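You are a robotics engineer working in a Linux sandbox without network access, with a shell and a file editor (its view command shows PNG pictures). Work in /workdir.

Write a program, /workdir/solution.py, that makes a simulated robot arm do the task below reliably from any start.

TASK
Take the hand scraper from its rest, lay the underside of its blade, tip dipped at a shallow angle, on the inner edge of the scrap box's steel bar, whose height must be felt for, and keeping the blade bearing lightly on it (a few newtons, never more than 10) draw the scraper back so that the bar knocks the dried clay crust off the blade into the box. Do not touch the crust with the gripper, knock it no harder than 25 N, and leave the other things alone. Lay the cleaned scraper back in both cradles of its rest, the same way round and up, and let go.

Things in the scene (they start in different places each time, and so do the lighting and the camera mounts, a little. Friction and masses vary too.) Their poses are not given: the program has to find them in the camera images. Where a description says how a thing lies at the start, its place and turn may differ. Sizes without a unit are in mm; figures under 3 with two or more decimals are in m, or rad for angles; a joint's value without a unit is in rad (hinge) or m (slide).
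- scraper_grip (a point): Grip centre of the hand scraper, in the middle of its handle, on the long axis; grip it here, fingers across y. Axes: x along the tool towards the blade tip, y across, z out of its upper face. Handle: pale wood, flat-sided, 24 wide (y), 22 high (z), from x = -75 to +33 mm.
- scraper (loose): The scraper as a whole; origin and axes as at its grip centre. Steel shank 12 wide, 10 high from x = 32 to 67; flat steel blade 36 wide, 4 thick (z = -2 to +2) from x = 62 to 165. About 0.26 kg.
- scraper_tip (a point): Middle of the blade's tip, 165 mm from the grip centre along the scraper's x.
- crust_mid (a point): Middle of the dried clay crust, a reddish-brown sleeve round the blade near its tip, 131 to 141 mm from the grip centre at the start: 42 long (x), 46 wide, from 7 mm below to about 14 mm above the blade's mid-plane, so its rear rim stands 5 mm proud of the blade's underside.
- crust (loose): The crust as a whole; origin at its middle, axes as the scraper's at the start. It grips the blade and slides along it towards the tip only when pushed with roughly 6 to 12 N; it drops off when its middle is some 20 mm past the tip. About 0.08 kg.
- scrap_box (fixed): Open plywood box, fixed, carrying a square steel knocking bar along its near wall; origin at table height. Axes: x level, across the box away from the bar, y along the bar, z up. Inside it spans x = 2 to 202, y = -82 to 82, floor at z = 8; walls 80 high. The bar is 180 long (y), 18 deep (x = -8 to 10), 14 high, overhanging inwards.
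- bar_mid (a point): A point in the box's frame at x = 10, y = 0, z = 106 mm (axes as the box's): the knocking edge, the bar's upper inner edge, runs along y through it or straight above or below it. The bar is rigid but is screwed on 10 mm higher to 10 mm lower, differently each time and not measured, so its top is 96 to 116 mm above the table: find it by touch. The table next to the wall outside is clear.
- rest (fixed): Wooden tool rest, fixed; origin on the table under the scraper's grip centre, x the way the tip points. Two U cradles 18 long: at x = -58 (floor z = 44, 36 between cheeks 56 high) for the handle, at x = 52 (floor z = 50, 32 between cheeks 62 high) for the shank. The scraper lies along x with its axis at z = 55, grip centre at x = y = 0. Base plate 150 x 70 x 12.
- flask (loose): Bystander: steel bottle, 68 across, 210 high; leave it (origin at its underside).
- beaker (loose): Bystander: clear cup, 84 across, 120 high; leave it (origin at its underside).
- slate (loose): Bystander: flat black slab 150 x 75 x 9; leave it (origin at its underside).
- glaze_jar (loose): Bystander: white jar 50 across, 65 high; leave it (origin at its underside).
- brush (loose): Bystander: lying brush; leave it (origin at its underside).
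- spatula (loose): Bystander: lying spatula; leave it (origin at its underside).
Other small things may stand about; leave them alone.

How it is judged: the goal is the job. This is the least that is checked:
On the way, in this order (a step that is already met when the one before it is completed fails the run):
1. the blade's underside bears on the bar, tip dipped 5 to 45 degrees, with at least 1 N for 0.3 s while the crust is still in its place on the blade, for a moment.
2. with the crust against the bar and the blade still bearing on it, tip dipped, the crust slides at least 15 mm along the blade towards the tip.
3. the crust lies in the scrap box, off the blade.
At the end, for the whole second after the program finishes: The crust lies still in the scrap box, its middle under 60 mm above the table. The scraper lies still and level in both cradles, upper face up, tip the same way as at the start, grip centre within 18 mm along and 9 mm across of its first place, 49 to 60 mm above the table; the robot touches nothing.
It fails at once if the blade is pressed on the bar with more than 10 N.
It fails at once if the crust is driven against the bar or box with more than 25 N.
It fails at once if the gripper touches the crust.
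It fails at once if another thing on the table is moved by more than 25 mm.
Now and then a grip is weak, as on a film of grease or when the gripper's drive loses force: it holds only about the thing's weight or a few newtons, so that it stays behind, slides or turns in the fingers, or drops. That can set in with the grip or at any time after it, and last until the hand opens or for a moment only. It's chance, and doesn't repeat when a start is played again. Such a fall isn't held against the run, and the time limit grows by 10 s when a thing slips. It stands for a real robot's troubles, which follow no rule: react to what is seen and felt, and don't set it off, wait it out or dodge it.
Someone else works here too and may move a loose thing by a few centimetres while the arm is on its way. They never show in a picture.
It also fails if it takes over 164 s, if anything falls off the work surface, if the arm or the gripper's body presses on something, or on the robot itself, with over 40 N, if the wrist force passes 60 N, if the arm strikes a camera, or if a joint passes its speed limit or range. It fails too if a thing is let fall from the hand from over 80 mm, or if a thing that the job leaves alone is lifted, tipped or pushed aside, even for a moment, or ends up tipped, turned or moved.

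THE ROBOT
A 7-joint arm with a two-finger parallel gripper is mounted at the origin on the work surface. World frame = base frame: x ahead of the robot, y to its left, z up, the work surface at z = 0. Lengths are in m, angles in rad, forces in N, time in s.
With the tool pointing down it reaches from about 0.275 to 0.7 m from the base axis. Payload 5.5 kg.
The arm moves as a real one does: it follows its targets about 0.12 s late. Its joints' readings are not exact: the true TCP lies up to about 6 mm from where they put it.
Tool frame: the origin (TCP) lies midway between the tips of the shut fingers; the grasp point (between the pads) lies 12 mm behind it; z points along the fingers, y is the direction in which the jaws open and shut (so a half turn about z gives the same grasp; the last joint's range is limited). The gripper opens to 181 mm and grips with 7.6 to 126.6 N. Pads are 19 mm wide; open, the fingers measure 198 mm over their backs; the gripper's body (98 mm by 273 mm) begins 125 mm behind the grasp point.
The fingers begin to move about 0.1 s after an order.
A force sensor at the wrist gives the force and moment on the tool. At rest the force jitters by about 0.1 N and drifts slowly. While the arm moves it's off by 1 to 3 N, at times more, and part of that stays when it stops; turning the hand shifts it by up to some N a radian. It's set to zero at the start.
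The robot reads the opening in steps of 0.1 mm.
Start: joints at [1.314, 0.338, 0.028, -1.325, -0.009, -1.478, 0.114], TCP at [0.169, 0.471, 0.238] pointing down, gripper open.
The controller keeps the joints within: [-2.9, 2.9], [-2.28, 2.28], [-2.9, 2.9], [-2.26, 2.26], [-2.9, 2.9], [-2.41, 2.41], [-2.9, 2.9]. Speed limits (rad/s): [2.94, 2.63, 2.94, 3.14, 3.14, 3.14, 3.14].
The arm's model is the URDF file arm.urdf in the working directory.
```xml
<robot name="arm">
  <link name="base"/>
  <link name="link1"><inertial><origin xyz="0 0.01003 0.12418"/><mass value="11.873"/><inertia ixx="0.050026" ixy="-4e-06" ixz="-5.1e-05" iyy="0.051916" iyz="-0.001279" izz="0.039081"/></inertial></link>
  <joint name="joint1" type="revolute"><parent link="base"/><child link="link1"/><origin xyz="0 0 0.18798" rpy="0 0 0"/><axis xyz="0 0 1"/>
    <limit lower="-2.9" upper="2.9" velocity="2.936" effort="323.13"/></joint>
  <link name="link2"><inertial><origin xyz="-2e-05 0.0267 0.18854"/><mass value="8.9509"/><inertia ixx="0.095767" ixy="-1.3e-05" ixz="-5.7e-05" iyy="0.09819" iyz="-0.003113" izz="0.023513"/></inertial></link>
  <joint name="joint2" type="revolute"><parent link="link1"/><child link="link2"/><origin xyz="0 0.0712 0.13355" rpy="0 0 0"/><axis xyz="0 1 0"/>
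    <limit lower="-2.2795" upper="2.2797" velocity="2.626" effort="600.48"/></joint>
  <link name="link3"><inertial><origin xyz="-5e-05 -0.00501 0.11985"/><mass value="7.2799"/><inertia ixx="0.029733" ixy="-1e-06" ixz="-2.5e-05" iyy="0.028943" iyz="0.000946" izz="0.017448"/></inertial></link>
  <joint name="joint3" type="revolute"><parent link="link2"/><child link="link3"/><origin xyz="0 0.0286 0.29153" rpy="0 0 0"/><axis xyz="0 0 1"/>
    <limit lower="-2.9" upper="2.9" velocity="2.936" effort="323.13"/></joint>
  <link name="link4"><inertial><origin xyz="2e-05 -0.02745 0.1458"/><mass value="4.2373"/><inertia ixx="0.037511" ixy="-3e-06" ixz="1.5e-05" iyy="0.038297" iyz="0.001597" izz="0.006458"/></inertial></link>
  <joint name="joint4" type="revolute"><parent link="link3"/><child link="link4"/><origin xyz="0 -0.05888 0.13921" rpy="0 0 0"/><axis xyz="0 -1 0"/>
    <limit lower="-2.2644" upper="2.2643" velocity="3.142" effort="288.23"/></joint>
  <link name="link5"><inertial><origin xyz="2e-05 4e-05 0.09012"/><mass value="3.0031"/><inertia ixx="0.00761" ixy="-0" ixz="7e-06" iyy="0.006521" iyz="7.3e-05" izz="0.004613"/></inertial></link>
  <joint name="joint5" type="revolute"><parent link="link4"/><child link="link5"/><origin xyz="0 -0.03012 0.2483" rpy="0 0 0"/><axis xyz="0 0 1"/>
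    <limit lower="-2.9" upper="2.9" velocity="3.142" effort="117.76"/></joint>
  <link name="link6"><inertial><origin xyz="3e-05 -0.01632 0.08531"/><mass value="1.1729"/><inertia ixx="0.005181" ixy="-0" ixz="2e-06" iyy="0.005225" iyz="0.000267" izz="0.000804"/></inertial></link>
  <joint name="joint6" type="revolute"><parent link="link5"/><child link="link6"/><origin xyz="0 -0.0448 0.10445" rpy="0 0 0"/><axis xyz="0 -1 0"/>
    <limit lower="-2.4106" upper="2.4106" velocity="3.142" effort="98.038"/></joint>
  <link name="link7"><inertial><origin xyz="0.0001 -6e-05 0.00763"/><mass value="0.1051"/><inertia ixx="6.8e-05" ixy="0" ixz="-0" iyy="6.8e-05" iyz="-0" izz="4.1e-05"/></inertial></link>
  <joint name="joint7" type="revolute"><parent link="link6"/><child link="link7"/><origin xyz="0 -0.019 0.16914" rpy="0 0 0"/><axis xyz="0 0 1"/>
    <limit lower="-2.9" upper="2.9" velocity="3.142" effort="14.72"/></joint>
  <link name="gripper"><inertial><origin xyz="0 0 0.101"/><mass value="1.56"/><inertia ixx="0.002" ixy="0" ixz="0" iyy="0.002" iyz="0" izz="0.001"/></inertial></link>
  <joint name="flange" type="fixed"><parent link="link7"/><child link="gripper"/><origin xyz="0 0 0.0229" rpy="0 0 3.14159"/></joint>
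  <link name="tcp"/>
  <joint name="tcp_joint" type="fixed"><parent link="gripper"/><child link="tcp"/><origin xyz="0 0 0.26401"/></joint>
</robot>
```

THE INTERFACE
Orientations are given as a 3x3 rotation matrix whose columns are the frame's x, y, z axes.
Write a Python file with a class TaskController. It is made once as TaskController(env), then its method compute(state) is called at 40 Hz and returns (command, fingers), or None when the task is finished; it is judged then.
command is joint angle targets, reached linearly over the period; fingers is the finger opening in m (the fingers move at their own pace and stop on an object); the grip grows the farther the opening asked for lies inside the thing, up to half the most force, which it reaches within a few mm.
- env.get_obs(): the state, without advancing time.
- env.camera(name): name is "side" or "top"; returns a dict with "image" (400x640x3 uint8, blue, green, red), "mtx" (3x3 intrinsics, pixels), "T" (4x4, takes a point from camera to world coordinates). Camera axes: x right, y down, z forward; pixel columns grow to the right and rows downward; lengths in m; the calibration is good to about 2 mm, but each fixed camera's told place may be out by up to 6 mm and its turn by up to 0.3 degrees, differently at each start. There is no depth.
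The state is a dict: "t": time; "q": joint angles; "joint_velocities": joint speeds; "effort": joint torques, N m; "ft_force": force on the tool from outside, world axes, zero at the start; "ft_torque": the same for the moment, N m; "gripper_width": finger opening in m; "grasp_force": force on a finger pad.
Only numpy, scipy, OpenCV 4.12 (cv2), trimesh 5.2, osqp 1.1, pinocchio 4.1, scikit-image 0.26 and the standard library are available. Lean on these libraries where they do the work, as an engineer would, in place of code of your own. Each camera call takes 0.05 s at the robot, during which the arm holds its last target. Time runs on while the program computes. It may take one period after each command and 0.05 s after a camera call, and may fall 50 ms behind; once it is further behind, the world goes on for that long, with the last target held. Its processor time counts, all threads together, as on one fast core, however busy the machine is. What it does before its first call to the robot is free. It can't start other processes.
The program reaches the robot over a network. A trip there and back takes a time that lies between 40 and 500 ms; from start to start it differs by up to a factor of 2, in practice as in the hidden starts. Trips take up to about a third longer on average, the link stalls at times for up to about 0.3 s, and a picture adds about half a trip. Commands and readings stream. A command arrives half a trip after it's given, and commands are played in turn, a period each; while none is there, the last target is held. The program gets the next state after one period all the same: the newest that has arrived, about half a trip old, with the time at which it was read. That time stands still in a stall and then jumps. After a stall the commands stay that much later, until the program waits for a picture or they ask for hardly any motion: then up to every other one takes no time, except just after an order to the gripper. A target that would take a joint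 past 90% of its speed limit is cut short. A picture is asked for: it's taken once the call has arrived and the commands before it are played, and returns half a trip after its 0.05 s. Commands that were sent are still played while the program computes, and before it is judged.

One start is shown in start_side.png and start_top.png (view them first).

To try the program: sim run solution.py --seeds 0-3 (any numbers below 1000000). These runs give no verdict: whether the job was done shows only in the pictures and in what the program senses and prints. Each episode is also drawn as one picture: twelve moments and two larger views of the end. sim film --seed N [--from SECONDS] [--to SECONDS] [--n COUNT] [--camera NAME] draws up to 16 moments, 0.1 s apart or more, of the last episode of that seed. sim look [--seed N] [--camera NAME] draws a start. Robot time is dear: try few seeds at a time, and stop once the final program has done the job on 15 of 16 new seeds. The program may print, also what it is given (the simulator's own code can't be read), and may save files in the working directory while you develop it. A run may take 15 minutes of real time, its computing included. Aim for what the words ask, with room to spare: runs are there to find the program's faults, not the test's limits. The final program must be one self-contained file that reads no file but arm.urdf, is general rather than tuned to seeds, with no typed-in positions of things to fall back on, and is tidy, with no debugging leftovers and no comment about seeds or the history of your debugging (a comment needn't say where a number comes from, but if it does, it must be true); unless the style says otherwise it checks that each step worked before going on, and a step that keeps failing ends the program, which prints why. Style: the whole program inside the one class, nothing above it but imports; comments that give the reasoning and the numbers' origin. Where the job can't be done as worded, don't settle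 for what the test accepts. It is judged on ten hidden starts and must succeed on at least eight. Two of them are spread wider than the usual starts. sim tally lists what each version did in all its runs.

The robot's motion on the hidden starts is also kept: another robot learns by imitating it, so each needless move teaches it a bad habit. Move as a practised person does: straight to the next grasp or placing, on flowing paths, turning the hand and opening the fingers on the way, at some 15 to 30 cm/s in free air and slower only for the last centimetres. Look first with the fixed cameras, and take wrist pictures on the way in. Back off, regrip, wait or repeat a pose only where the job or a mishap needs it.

View /workdir/start_side.png

View /workdir/start_top.png

```bash
cd /workdir; ls -la; sim --help; sim run --help; sim look --help; sim film --help; nproc; python -V
```

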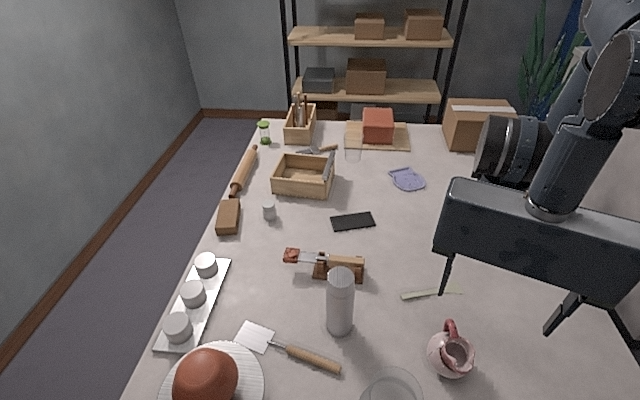

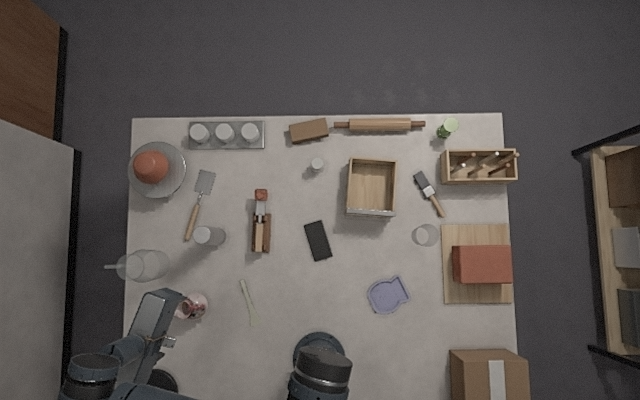

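```text
total 720
drwxr-xr-x  3 agent agent   4096 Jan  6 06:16 .
drwxr-xr-x 23 root  root    4096 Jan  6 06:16 ..
-rw-r--r--  1 agent agent   3493 Jan  1  1970 arm.urdf
drwxr-xr-x  2 agent agent   4096 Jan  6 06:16 pics
-rw-r--r--  1 agent agent 379662 Jan  1  1970 start_side.png
-rw-r--r--  1 agent agent 338277 Jan  1  1970 start_top.png
usage: sim [-h] {run,look,film,tally} ...

positional arguments:
  {run,look,film,tally}

options:
  -h, --help            show this help message and exit
usage: sim run [-h] [--seeds SEEDS] [--film] program

positional arguments:
  program

options:
  -h, --help     show this help message and exit
  --seeds SEEDS
  --film
usage: sim look [-h] [--seed SEED] [--camera CAMERA]

options:
  -h, --help       show this help message and exit
  --seed SEED
  --camera CAMERA
usage: sim film [-h] [--seed SEED] [--from START] [--to STOP] [--n N]
                [--camera CAMERA]

options:
  -h, --help       show this help message and exit
  --seed SEED
  --from START
  --to STOP
  --n N
  --camera CAMERA
4
Python 3.13.15
```

```bash
cd /workdir; for s in 0 1 2 3; do sim look --seed $s; done; ls -la pics; sim tally; python -c "import matplotlib; print(matplotlib.__version__)"; pip list 2>/dev/null
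```

```text
picture: /workdir/pics/look_1.png
picture: /workdir/pics/look_2.png
picture: /workdir/pics/look_3.png
picture: /workdir/pics/look_4.png
total 1472
drwxr-xr-x 2 agent agent   4096 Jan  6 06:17 .
drwxr-xr-x 3 agent agent   4096 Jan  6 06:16 ..
-rw-r--r-- 1 agent agent 369757 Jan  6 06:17 look_1.png
-rw-r--r-- 1 agent agent 385146 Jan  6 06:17 look_2.png
-rw-r--r-- 1 agent agent 367601 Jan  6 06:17 look_3.png
-rw-r--r-- 1 agent agent 366263 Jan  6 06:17 look_4.png
no runs yet
Traceback (most recent call last):
  File "<string>", line 1, in <module>
    import matplotlib; print(matplotlib.__version__)
    ^^^^^^^^^^^^^^^^^
ModuleNotFoundError: No module named 'matplotlib'
```

View /workdir/pics/look_1.png

View /workdir/pics/look_2.png

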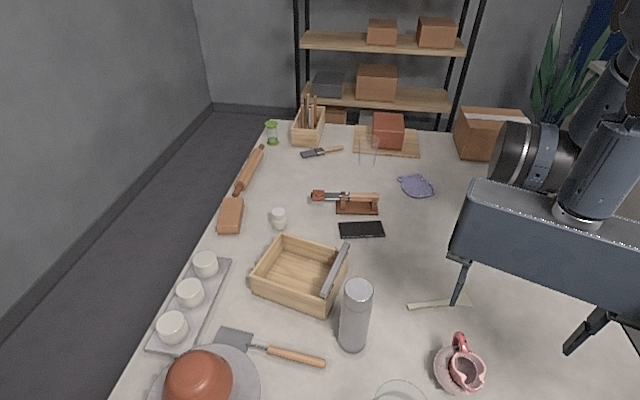

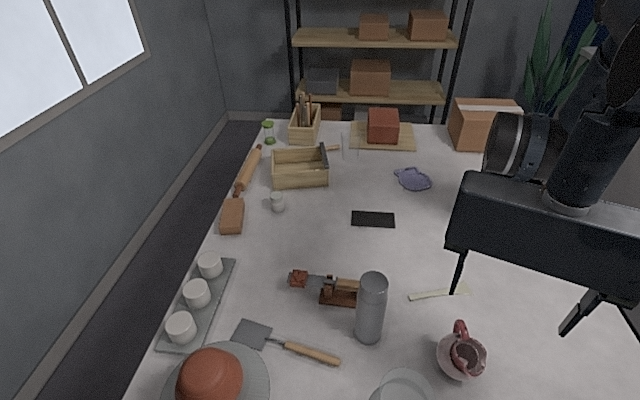

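```bash
cd /workdir; mkdir -p data; cat > probe.py <<'E'
import numpy as np, pickle, time, os
class TaskController:
    def __init__(s, env):
        s.env=env
        o=env.get_obs()
        d={n:env.camera(n) for n in ("top","side")}
        d['obs']=o; d['obs2']=env.get_obs()
        k=len(os.listdir('/workdir/data'))
        pickle.dump(d,open('/workdir/data/cap_%d.pkl'%time.time_ns(),'wb'))
        np.set_printoptions(precision=4,suppress=True)
        print(time.time_ns(),o['t'],d['obs2']['t'])
        if k==0:
            print(o)
            for n in ("top","side"): print(d[n]['mtx'],d[n]['T'])
    def compute(s,st): return None
E
time sim run probe.py --seeds 0-0; ls data
```

```text
seed 0: ran (2.85 s)
  peaks (forces smoothed over 0.04 s; joint_speed as a share of its limit): {'wrist_N': 0.05, 'joint_speed': 0.0}
  printed:
    1799216256888008222 0.0 1.325
    {'t': 0.0, 'q': array([ 1.3138,  0.3387,  0.0281, -1.3255, -0.0092, -1.4785,  0.1141]), 'joint_velocities': array([-0.0026, -0.0011, -0.002 , -0.0007,  0.0011,  0.0047,  0.0005]), 'effort': array([ -0.0097, -55.1797,  -3.3542,  34.5772,  -2.4006,  -0.0043,
             0.0063]), 'ft_force': array([0., 0., 0.]), 'ft_torque': array([-0.0019, -0.0012, -0.0028]), 'grasp_force': 0.0, 'gripper_width': 0.180895}
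    [[403.6716   0.     318.152 ]
     [  0.     403.6716 202.1997]
     [  0.       0.       1.    ]] [[-0.0073 -0.9945  0.1042  0.4264]
     [-1.      0.0072 -0.0019 -0.0299]
     [ 0.0011 -0.1042 -0.9946  1.5617]
     [ 0.      0.      0.      1.    ]]
    [[342.6406   0.     319.1801]
     [  0.     342.6406 195.9838]
     [  0.       0.       1.    ]] [[-0.9895 -0.1024  0.1023  0.4648]
     [-0.1438  0.6176 -0.7732  0.8532]
     [ 0.016  -0.7798 -0.6258  0.802 ]
     [ 0.      0.      0.      1.    ]]
1 run
cap_1799216256885110456.pkl

real	0m3.904s
user	0m0.026s
sys	0m0.015s
```

```bash
cd /workdir; sim run probe.py --seeds 1-15 | grep -v peaks; ls data
```

```text
seed 1: ran (2.56 s)
  printed:
    1799216268399028804 0.0 1.0833
seed 2: ran (2.58 s)
  printed:
    1799216268719355568 0.0 1.075
seed 3: ran (3.05 s)
  printed:
    1799216268776791773 0.0 1.4833
seed 4: ran (2.66 s)
  printed:
    1799216269874296263 0.0 1.1583
seed 5: ran (3.03 s)
  printed:
    1799216273357582075 0.0 1.475
seed 6: ran (2.98 s)
  printed:
    1799216273609462813 0.0 1.4167
seed 7: ran (3.21 s)
  printed:
    1799216274052932186 0.0 1.6583
seed 8: ran (2.61 s)
  printed:
    1799216274693153708 0.0 1.1333
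seed 9: ran (3.03 s)
  printed:
    1799216277489557497 0.0 1.475
seed 10: ran (2.51 s)
  printed:
    1799216277522727747 0.0 0.9083
seed 11: ran (3.07 s)
  printed:
    1799216279104252244 0.0 1.5083
seed 12: ran (2.59 s)
  printed:
    1799216279096946719 0.0 1.075
seed 13: ran (3.09 s)
  printed:
    1799216281864606020 0.0 1.5
seed 14: ran (3.08 s)
  printed:
    1799216281869761569 0.0 1.525
seed 15: ran (3.08 s)
  printed:
    1799216283507809200 0.0 1.525
15 run
cap_1799216256885110456.pkl
cap_1799216268396156786.pkl
cap_1799216268716804493.pkl
cap_1799216268774049487.pkl
cap_1799216269873117788.pkl
cap_1799216273355718290.pkl
cap_1799216273607302152.pkl
cap_1799216274050136049.pkl
cap_1799216274691515974.pkl
cap_1799216277488632313.pkl
cap_1799216277521695162.pkl
cap_1799216279095762717.pkl
cap_1799216279103380135.pkl
cap_1799216281863512203.pkl
cap_1799216281868804084.pkl
cap_1799216283504781482.pkl
```

```bash
cd /workdir; python - <<'E'
import pickle,glob,cv2,numpy as np,os
fs=sorted(glob.glob('data/cap_*'))
ts={0:1.325,1:1.0833,2:1.075,3:1.4833,4:1.1583,5:1.475,6:1.4167,7:1.6583,8:1.1333,9:1.475,10:.9083,11:1.5083,12:1.075,13:1.5,14:1.525,15:1.525}
order=[0,1,2,3,4,5,6,7,8,9,10,12,11,13,14,15]
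for f,s in zip(fs,order): os.rename(f,'data/s%d.pkl'%s)
D=[pickle.load(open('data/s%d.pkl'%i,'rb')) for i in range(16)]
for k in range(2):
    ims=[cv2.resize(d['top']['image'][100:340,120:520],None,fx=1.6,fy=1.6,interpolation=cv2.INTER_CUBIC) for d in D[8*k:8*k+8]]
    ims.append(np.zeros_like(ims[0]))
    cv2.imwrite('pics/tops%d.png'%k,np.vstack([np.hstack(ims[i:i+3]) for i in (0,3,6)]))
ims=[d['side']['image'][110:370,170:530] for d in D]
cv2.imwrite('pics/sides.png',cv2.resize(np.vstack([np.hstack(ims[i:i+4]) for i in (0,4,8,12)]),None,fx=1.3,fy=1.3))
for d in D: print(d['top']['T'][:3,3].round(3),d['side']['T'][:3,3].round(3),d['top']['mtx'][0].round(1),d['obs']['q'].round(3))
E
```

View /workdir/pics/tops0.png

View /workdir/pics/tops1.png

View /workdir/pics/sides.png

```text
[ 0.426 -0.03   1.562] [0.465 0.853 0.802] [403.7   0.  318.2] [ 1.314  0.339  0.028 -1.326 -0.009 -1.479  0.114]
[ 0.409 -0.019  1.583] [0.464 0.867 0.816] [403.7   0.  318.2] [ 1.314  0.339  0.028 -1.326 -0.009 -1.478  0.114]
[ 0.42  -0.002  1.588] [0.461 0.871 0.838] [403.7   0.  318.2] [ 1.314  0.339  0.028 -1.326 -0.009 -1.478  0.114]
[ 0.433 -0.019  1.589] [0.444 0.877 0.803] [403.7   0.  318.2] [ 1.314  0.339  0.028 -1.326 -0.009 -1.479  0.114]
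[ 0.41  -0.032  1.586] [0.48  0.84  0.831] [403.7   0.  318.2] [ 1.314  0.339  0.028 -1.326 -0.009 -1.479  0.114]
[ 0.419 -0.007  1.574] [0.447 0.864 0.822] [403.7   0.  318.2] [ 1.314  0.339  0.028 -1.326 -0.009 -1.479  0.114]
[ 0.446 -0.033  1.576] [0.465 0.854 0.815] [403.7   0.  318.2] [ 1.314  0.339  0.028 -1.326 -0.009 -1.478  0.114]
[ 0.406 -0.029  1.567] [0.446 0.849 0.822] [403.7   0.  318.2] [ 1.314  0.339  0.028 -1.326 -0.009 -1.479  0.114]
[ 0.441 -0.011  1.579] [0.479 0.855 0.841] [403.7   0.  318.2] [ 1.314  0.339  0.028 -1.326 -0.009 -1.478  0.114]
[ 0.419 -0.02   1.587] [0.478 0.87  0.825] [403.7   0.  318.2] [ 1.314  0.339  0.028 -1.326 -0.009 -1.478  0.114]
[ 0.446 -0.029  1.593] [0.482 0.872 0.841] [403.7   0.  318.2] [ 1.314  0.339  0.028 -1.326 -0.009 -1.479  0.114]
[ 0.416 -0.027  1.593] [0.472 0.851 0.845] [403.7   0.  318.2] [ 1.314  0.339  0.028 -1.326 -0.009 -1.478  0.114]
[ 0.428 -0.013  1.576] [0.448 0.872 0.834] [403.7   0.  318.2] [ 1.314  0.339  0.028 -1.326 -0.009 -1.478  0.114]
[ 0.443 -0.022  1.589] [0.451 0.86  0.832] [403.7   0.  318.2] [ 1.314  0.339  0.028 -1.326 -0.009 -1.479  0.114]
[ 0.44 -0.02  1.58] [0.456 0.85  0.82 ] [403.7   0.  318.2] [ 1.314  0.339  0.028 -1.326 -0.009 -1.478  0.114]
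[ 0.416 -0.015  1.588] [0.46  0.865 0.832] [403.7   0.  318.2] [ 1.314  0.339  0.028 -1.326 -0.009 -1.478  0.114]
```

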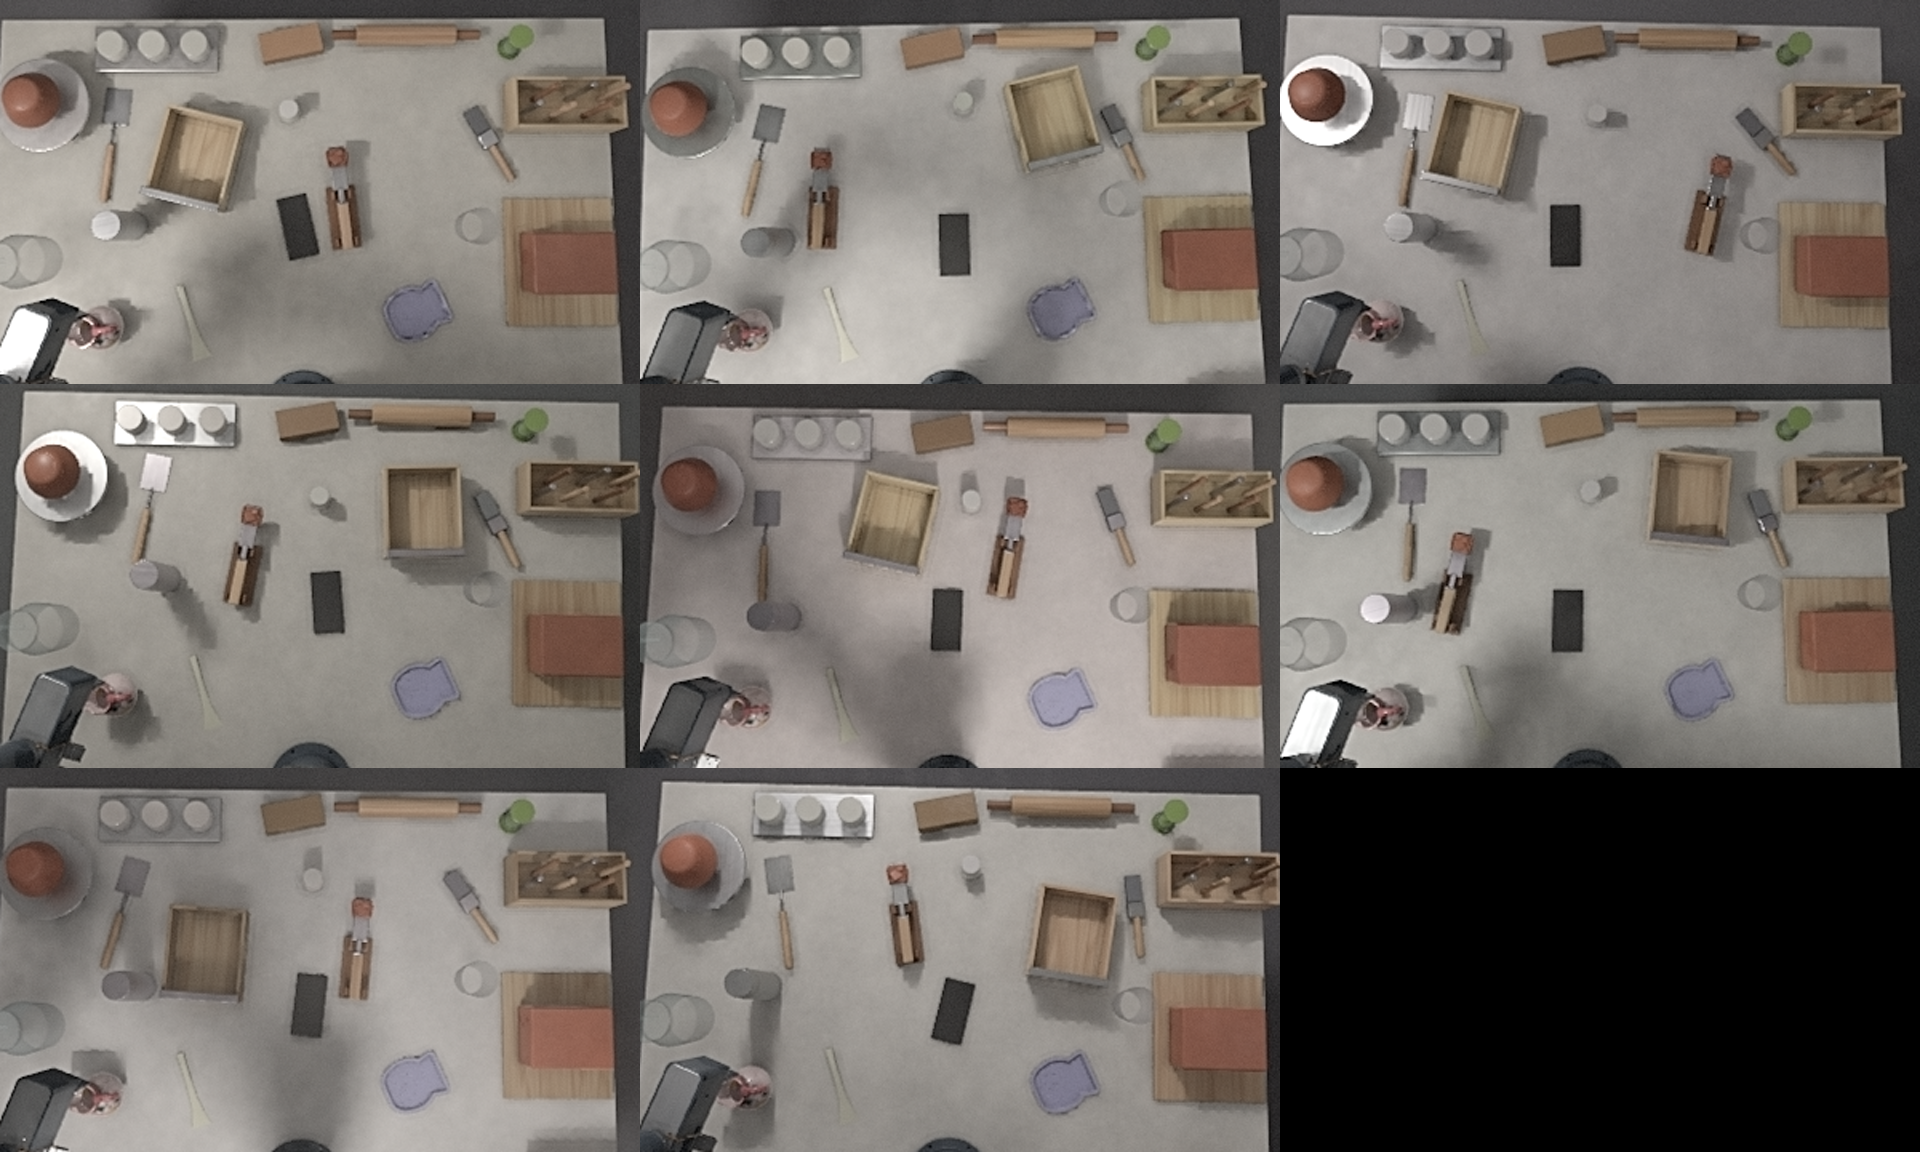

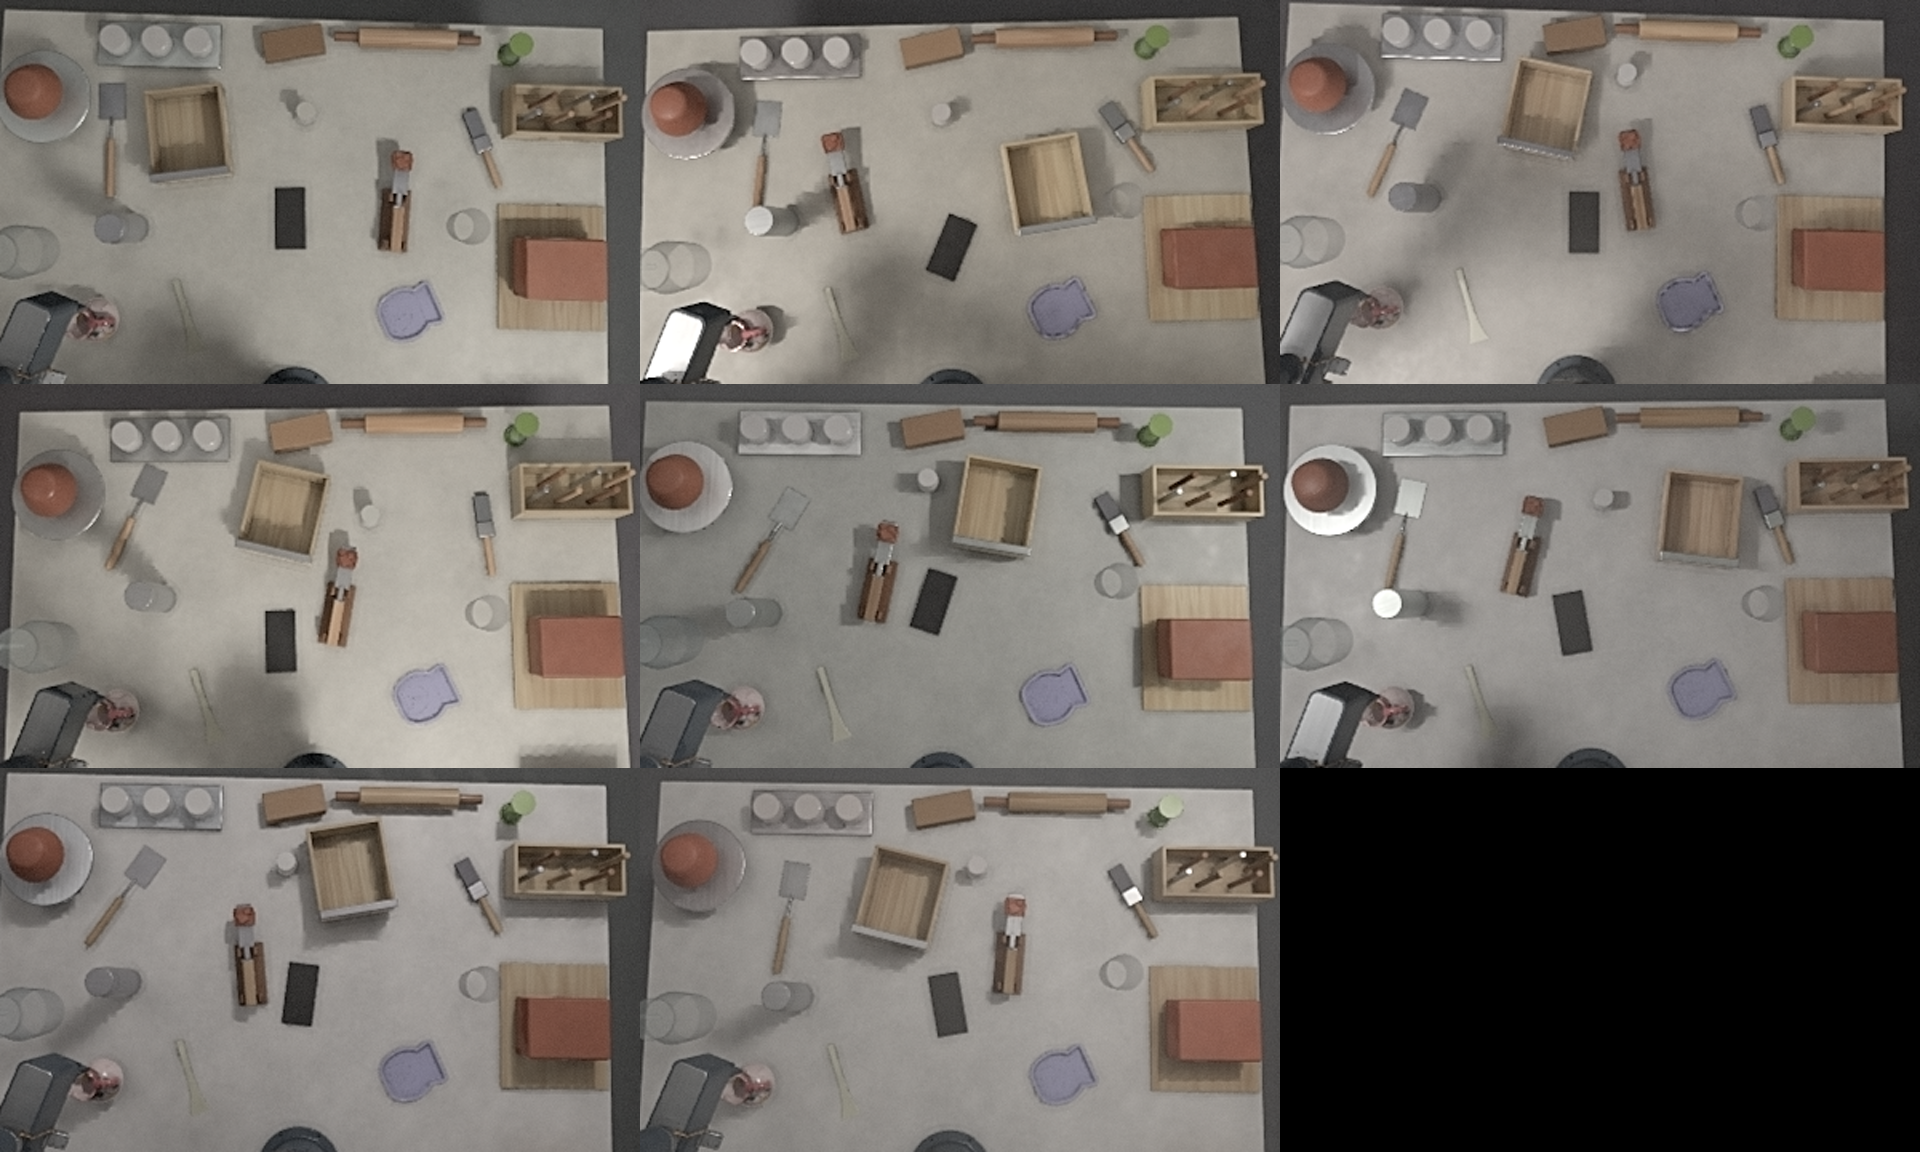

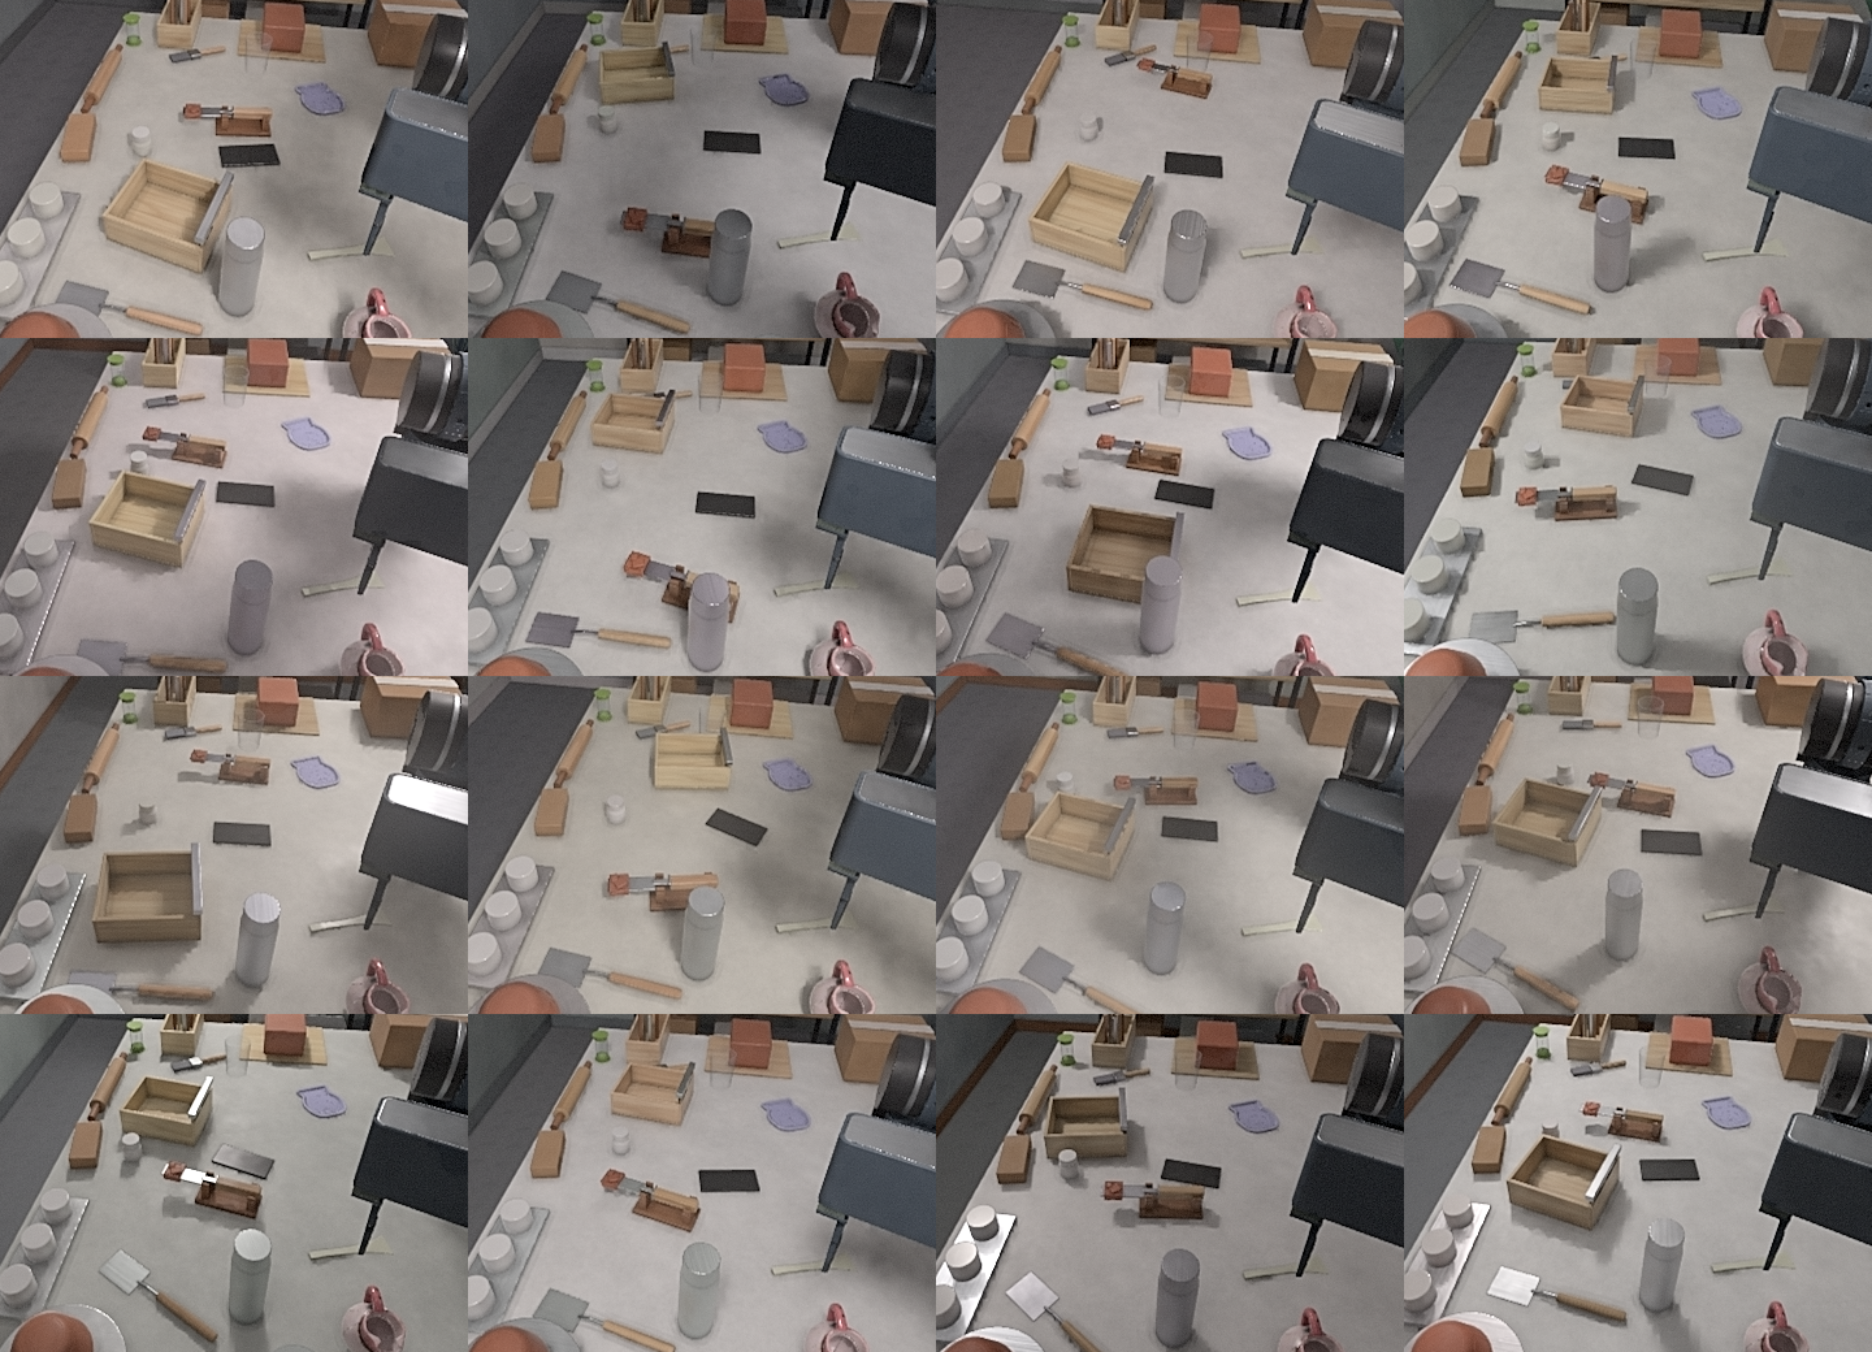

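```bash
cd /workdir; cat > util.py <<'E'
import pickle,cv2,numpy as np
np.set_printoptions(precision=4,suppress=True,linewidth=200)
def load(i): return pickle.load(open('data/s%d.pkl'%i,'rb'))
def crop(im,u,v,w,h,s,interp=cv2.INTER_CUBIC):
    M=np.array([[s,0,-s*u+w*s/2],[0,s,-s*v+h*s/2]],float)
    return cv2.warpAffine(im,M,(int(w*s),int(h*s)),flags=interp)
def grid(ims,n):
    ims=list(ims)
    while len(ims)%n: ims.append(np.zeros_like(ims[0]))
    return np.vstack([np.hstack(ims[i:i+n]) for i in range(0,len(ims),n)])
E
python - <<'E'
from util import *
a=load(0);b=load(5);c=load(7)
ims=[crop(a['top']['image'],333,224,80,80,7),crop(a['top']['image'],243,198,80,80,7),crop(b['top']['image'],215,225,80,80,7),
crop(a['side']['image'],345,200,80,80,7),crop(a['side']['image'],300,275,120,120,7*80/120),crop(c['side']['image'],295,240,100,100,5.6)]
cv2.imwrite('pics/z.png',grid(ims,3))
cv2.imwrite('pics/z2.png',crop(a['side']['image'],520,240,240,280,4))
E
```

View /workdir/pics/z.png

View /workdir/pics/z2.png

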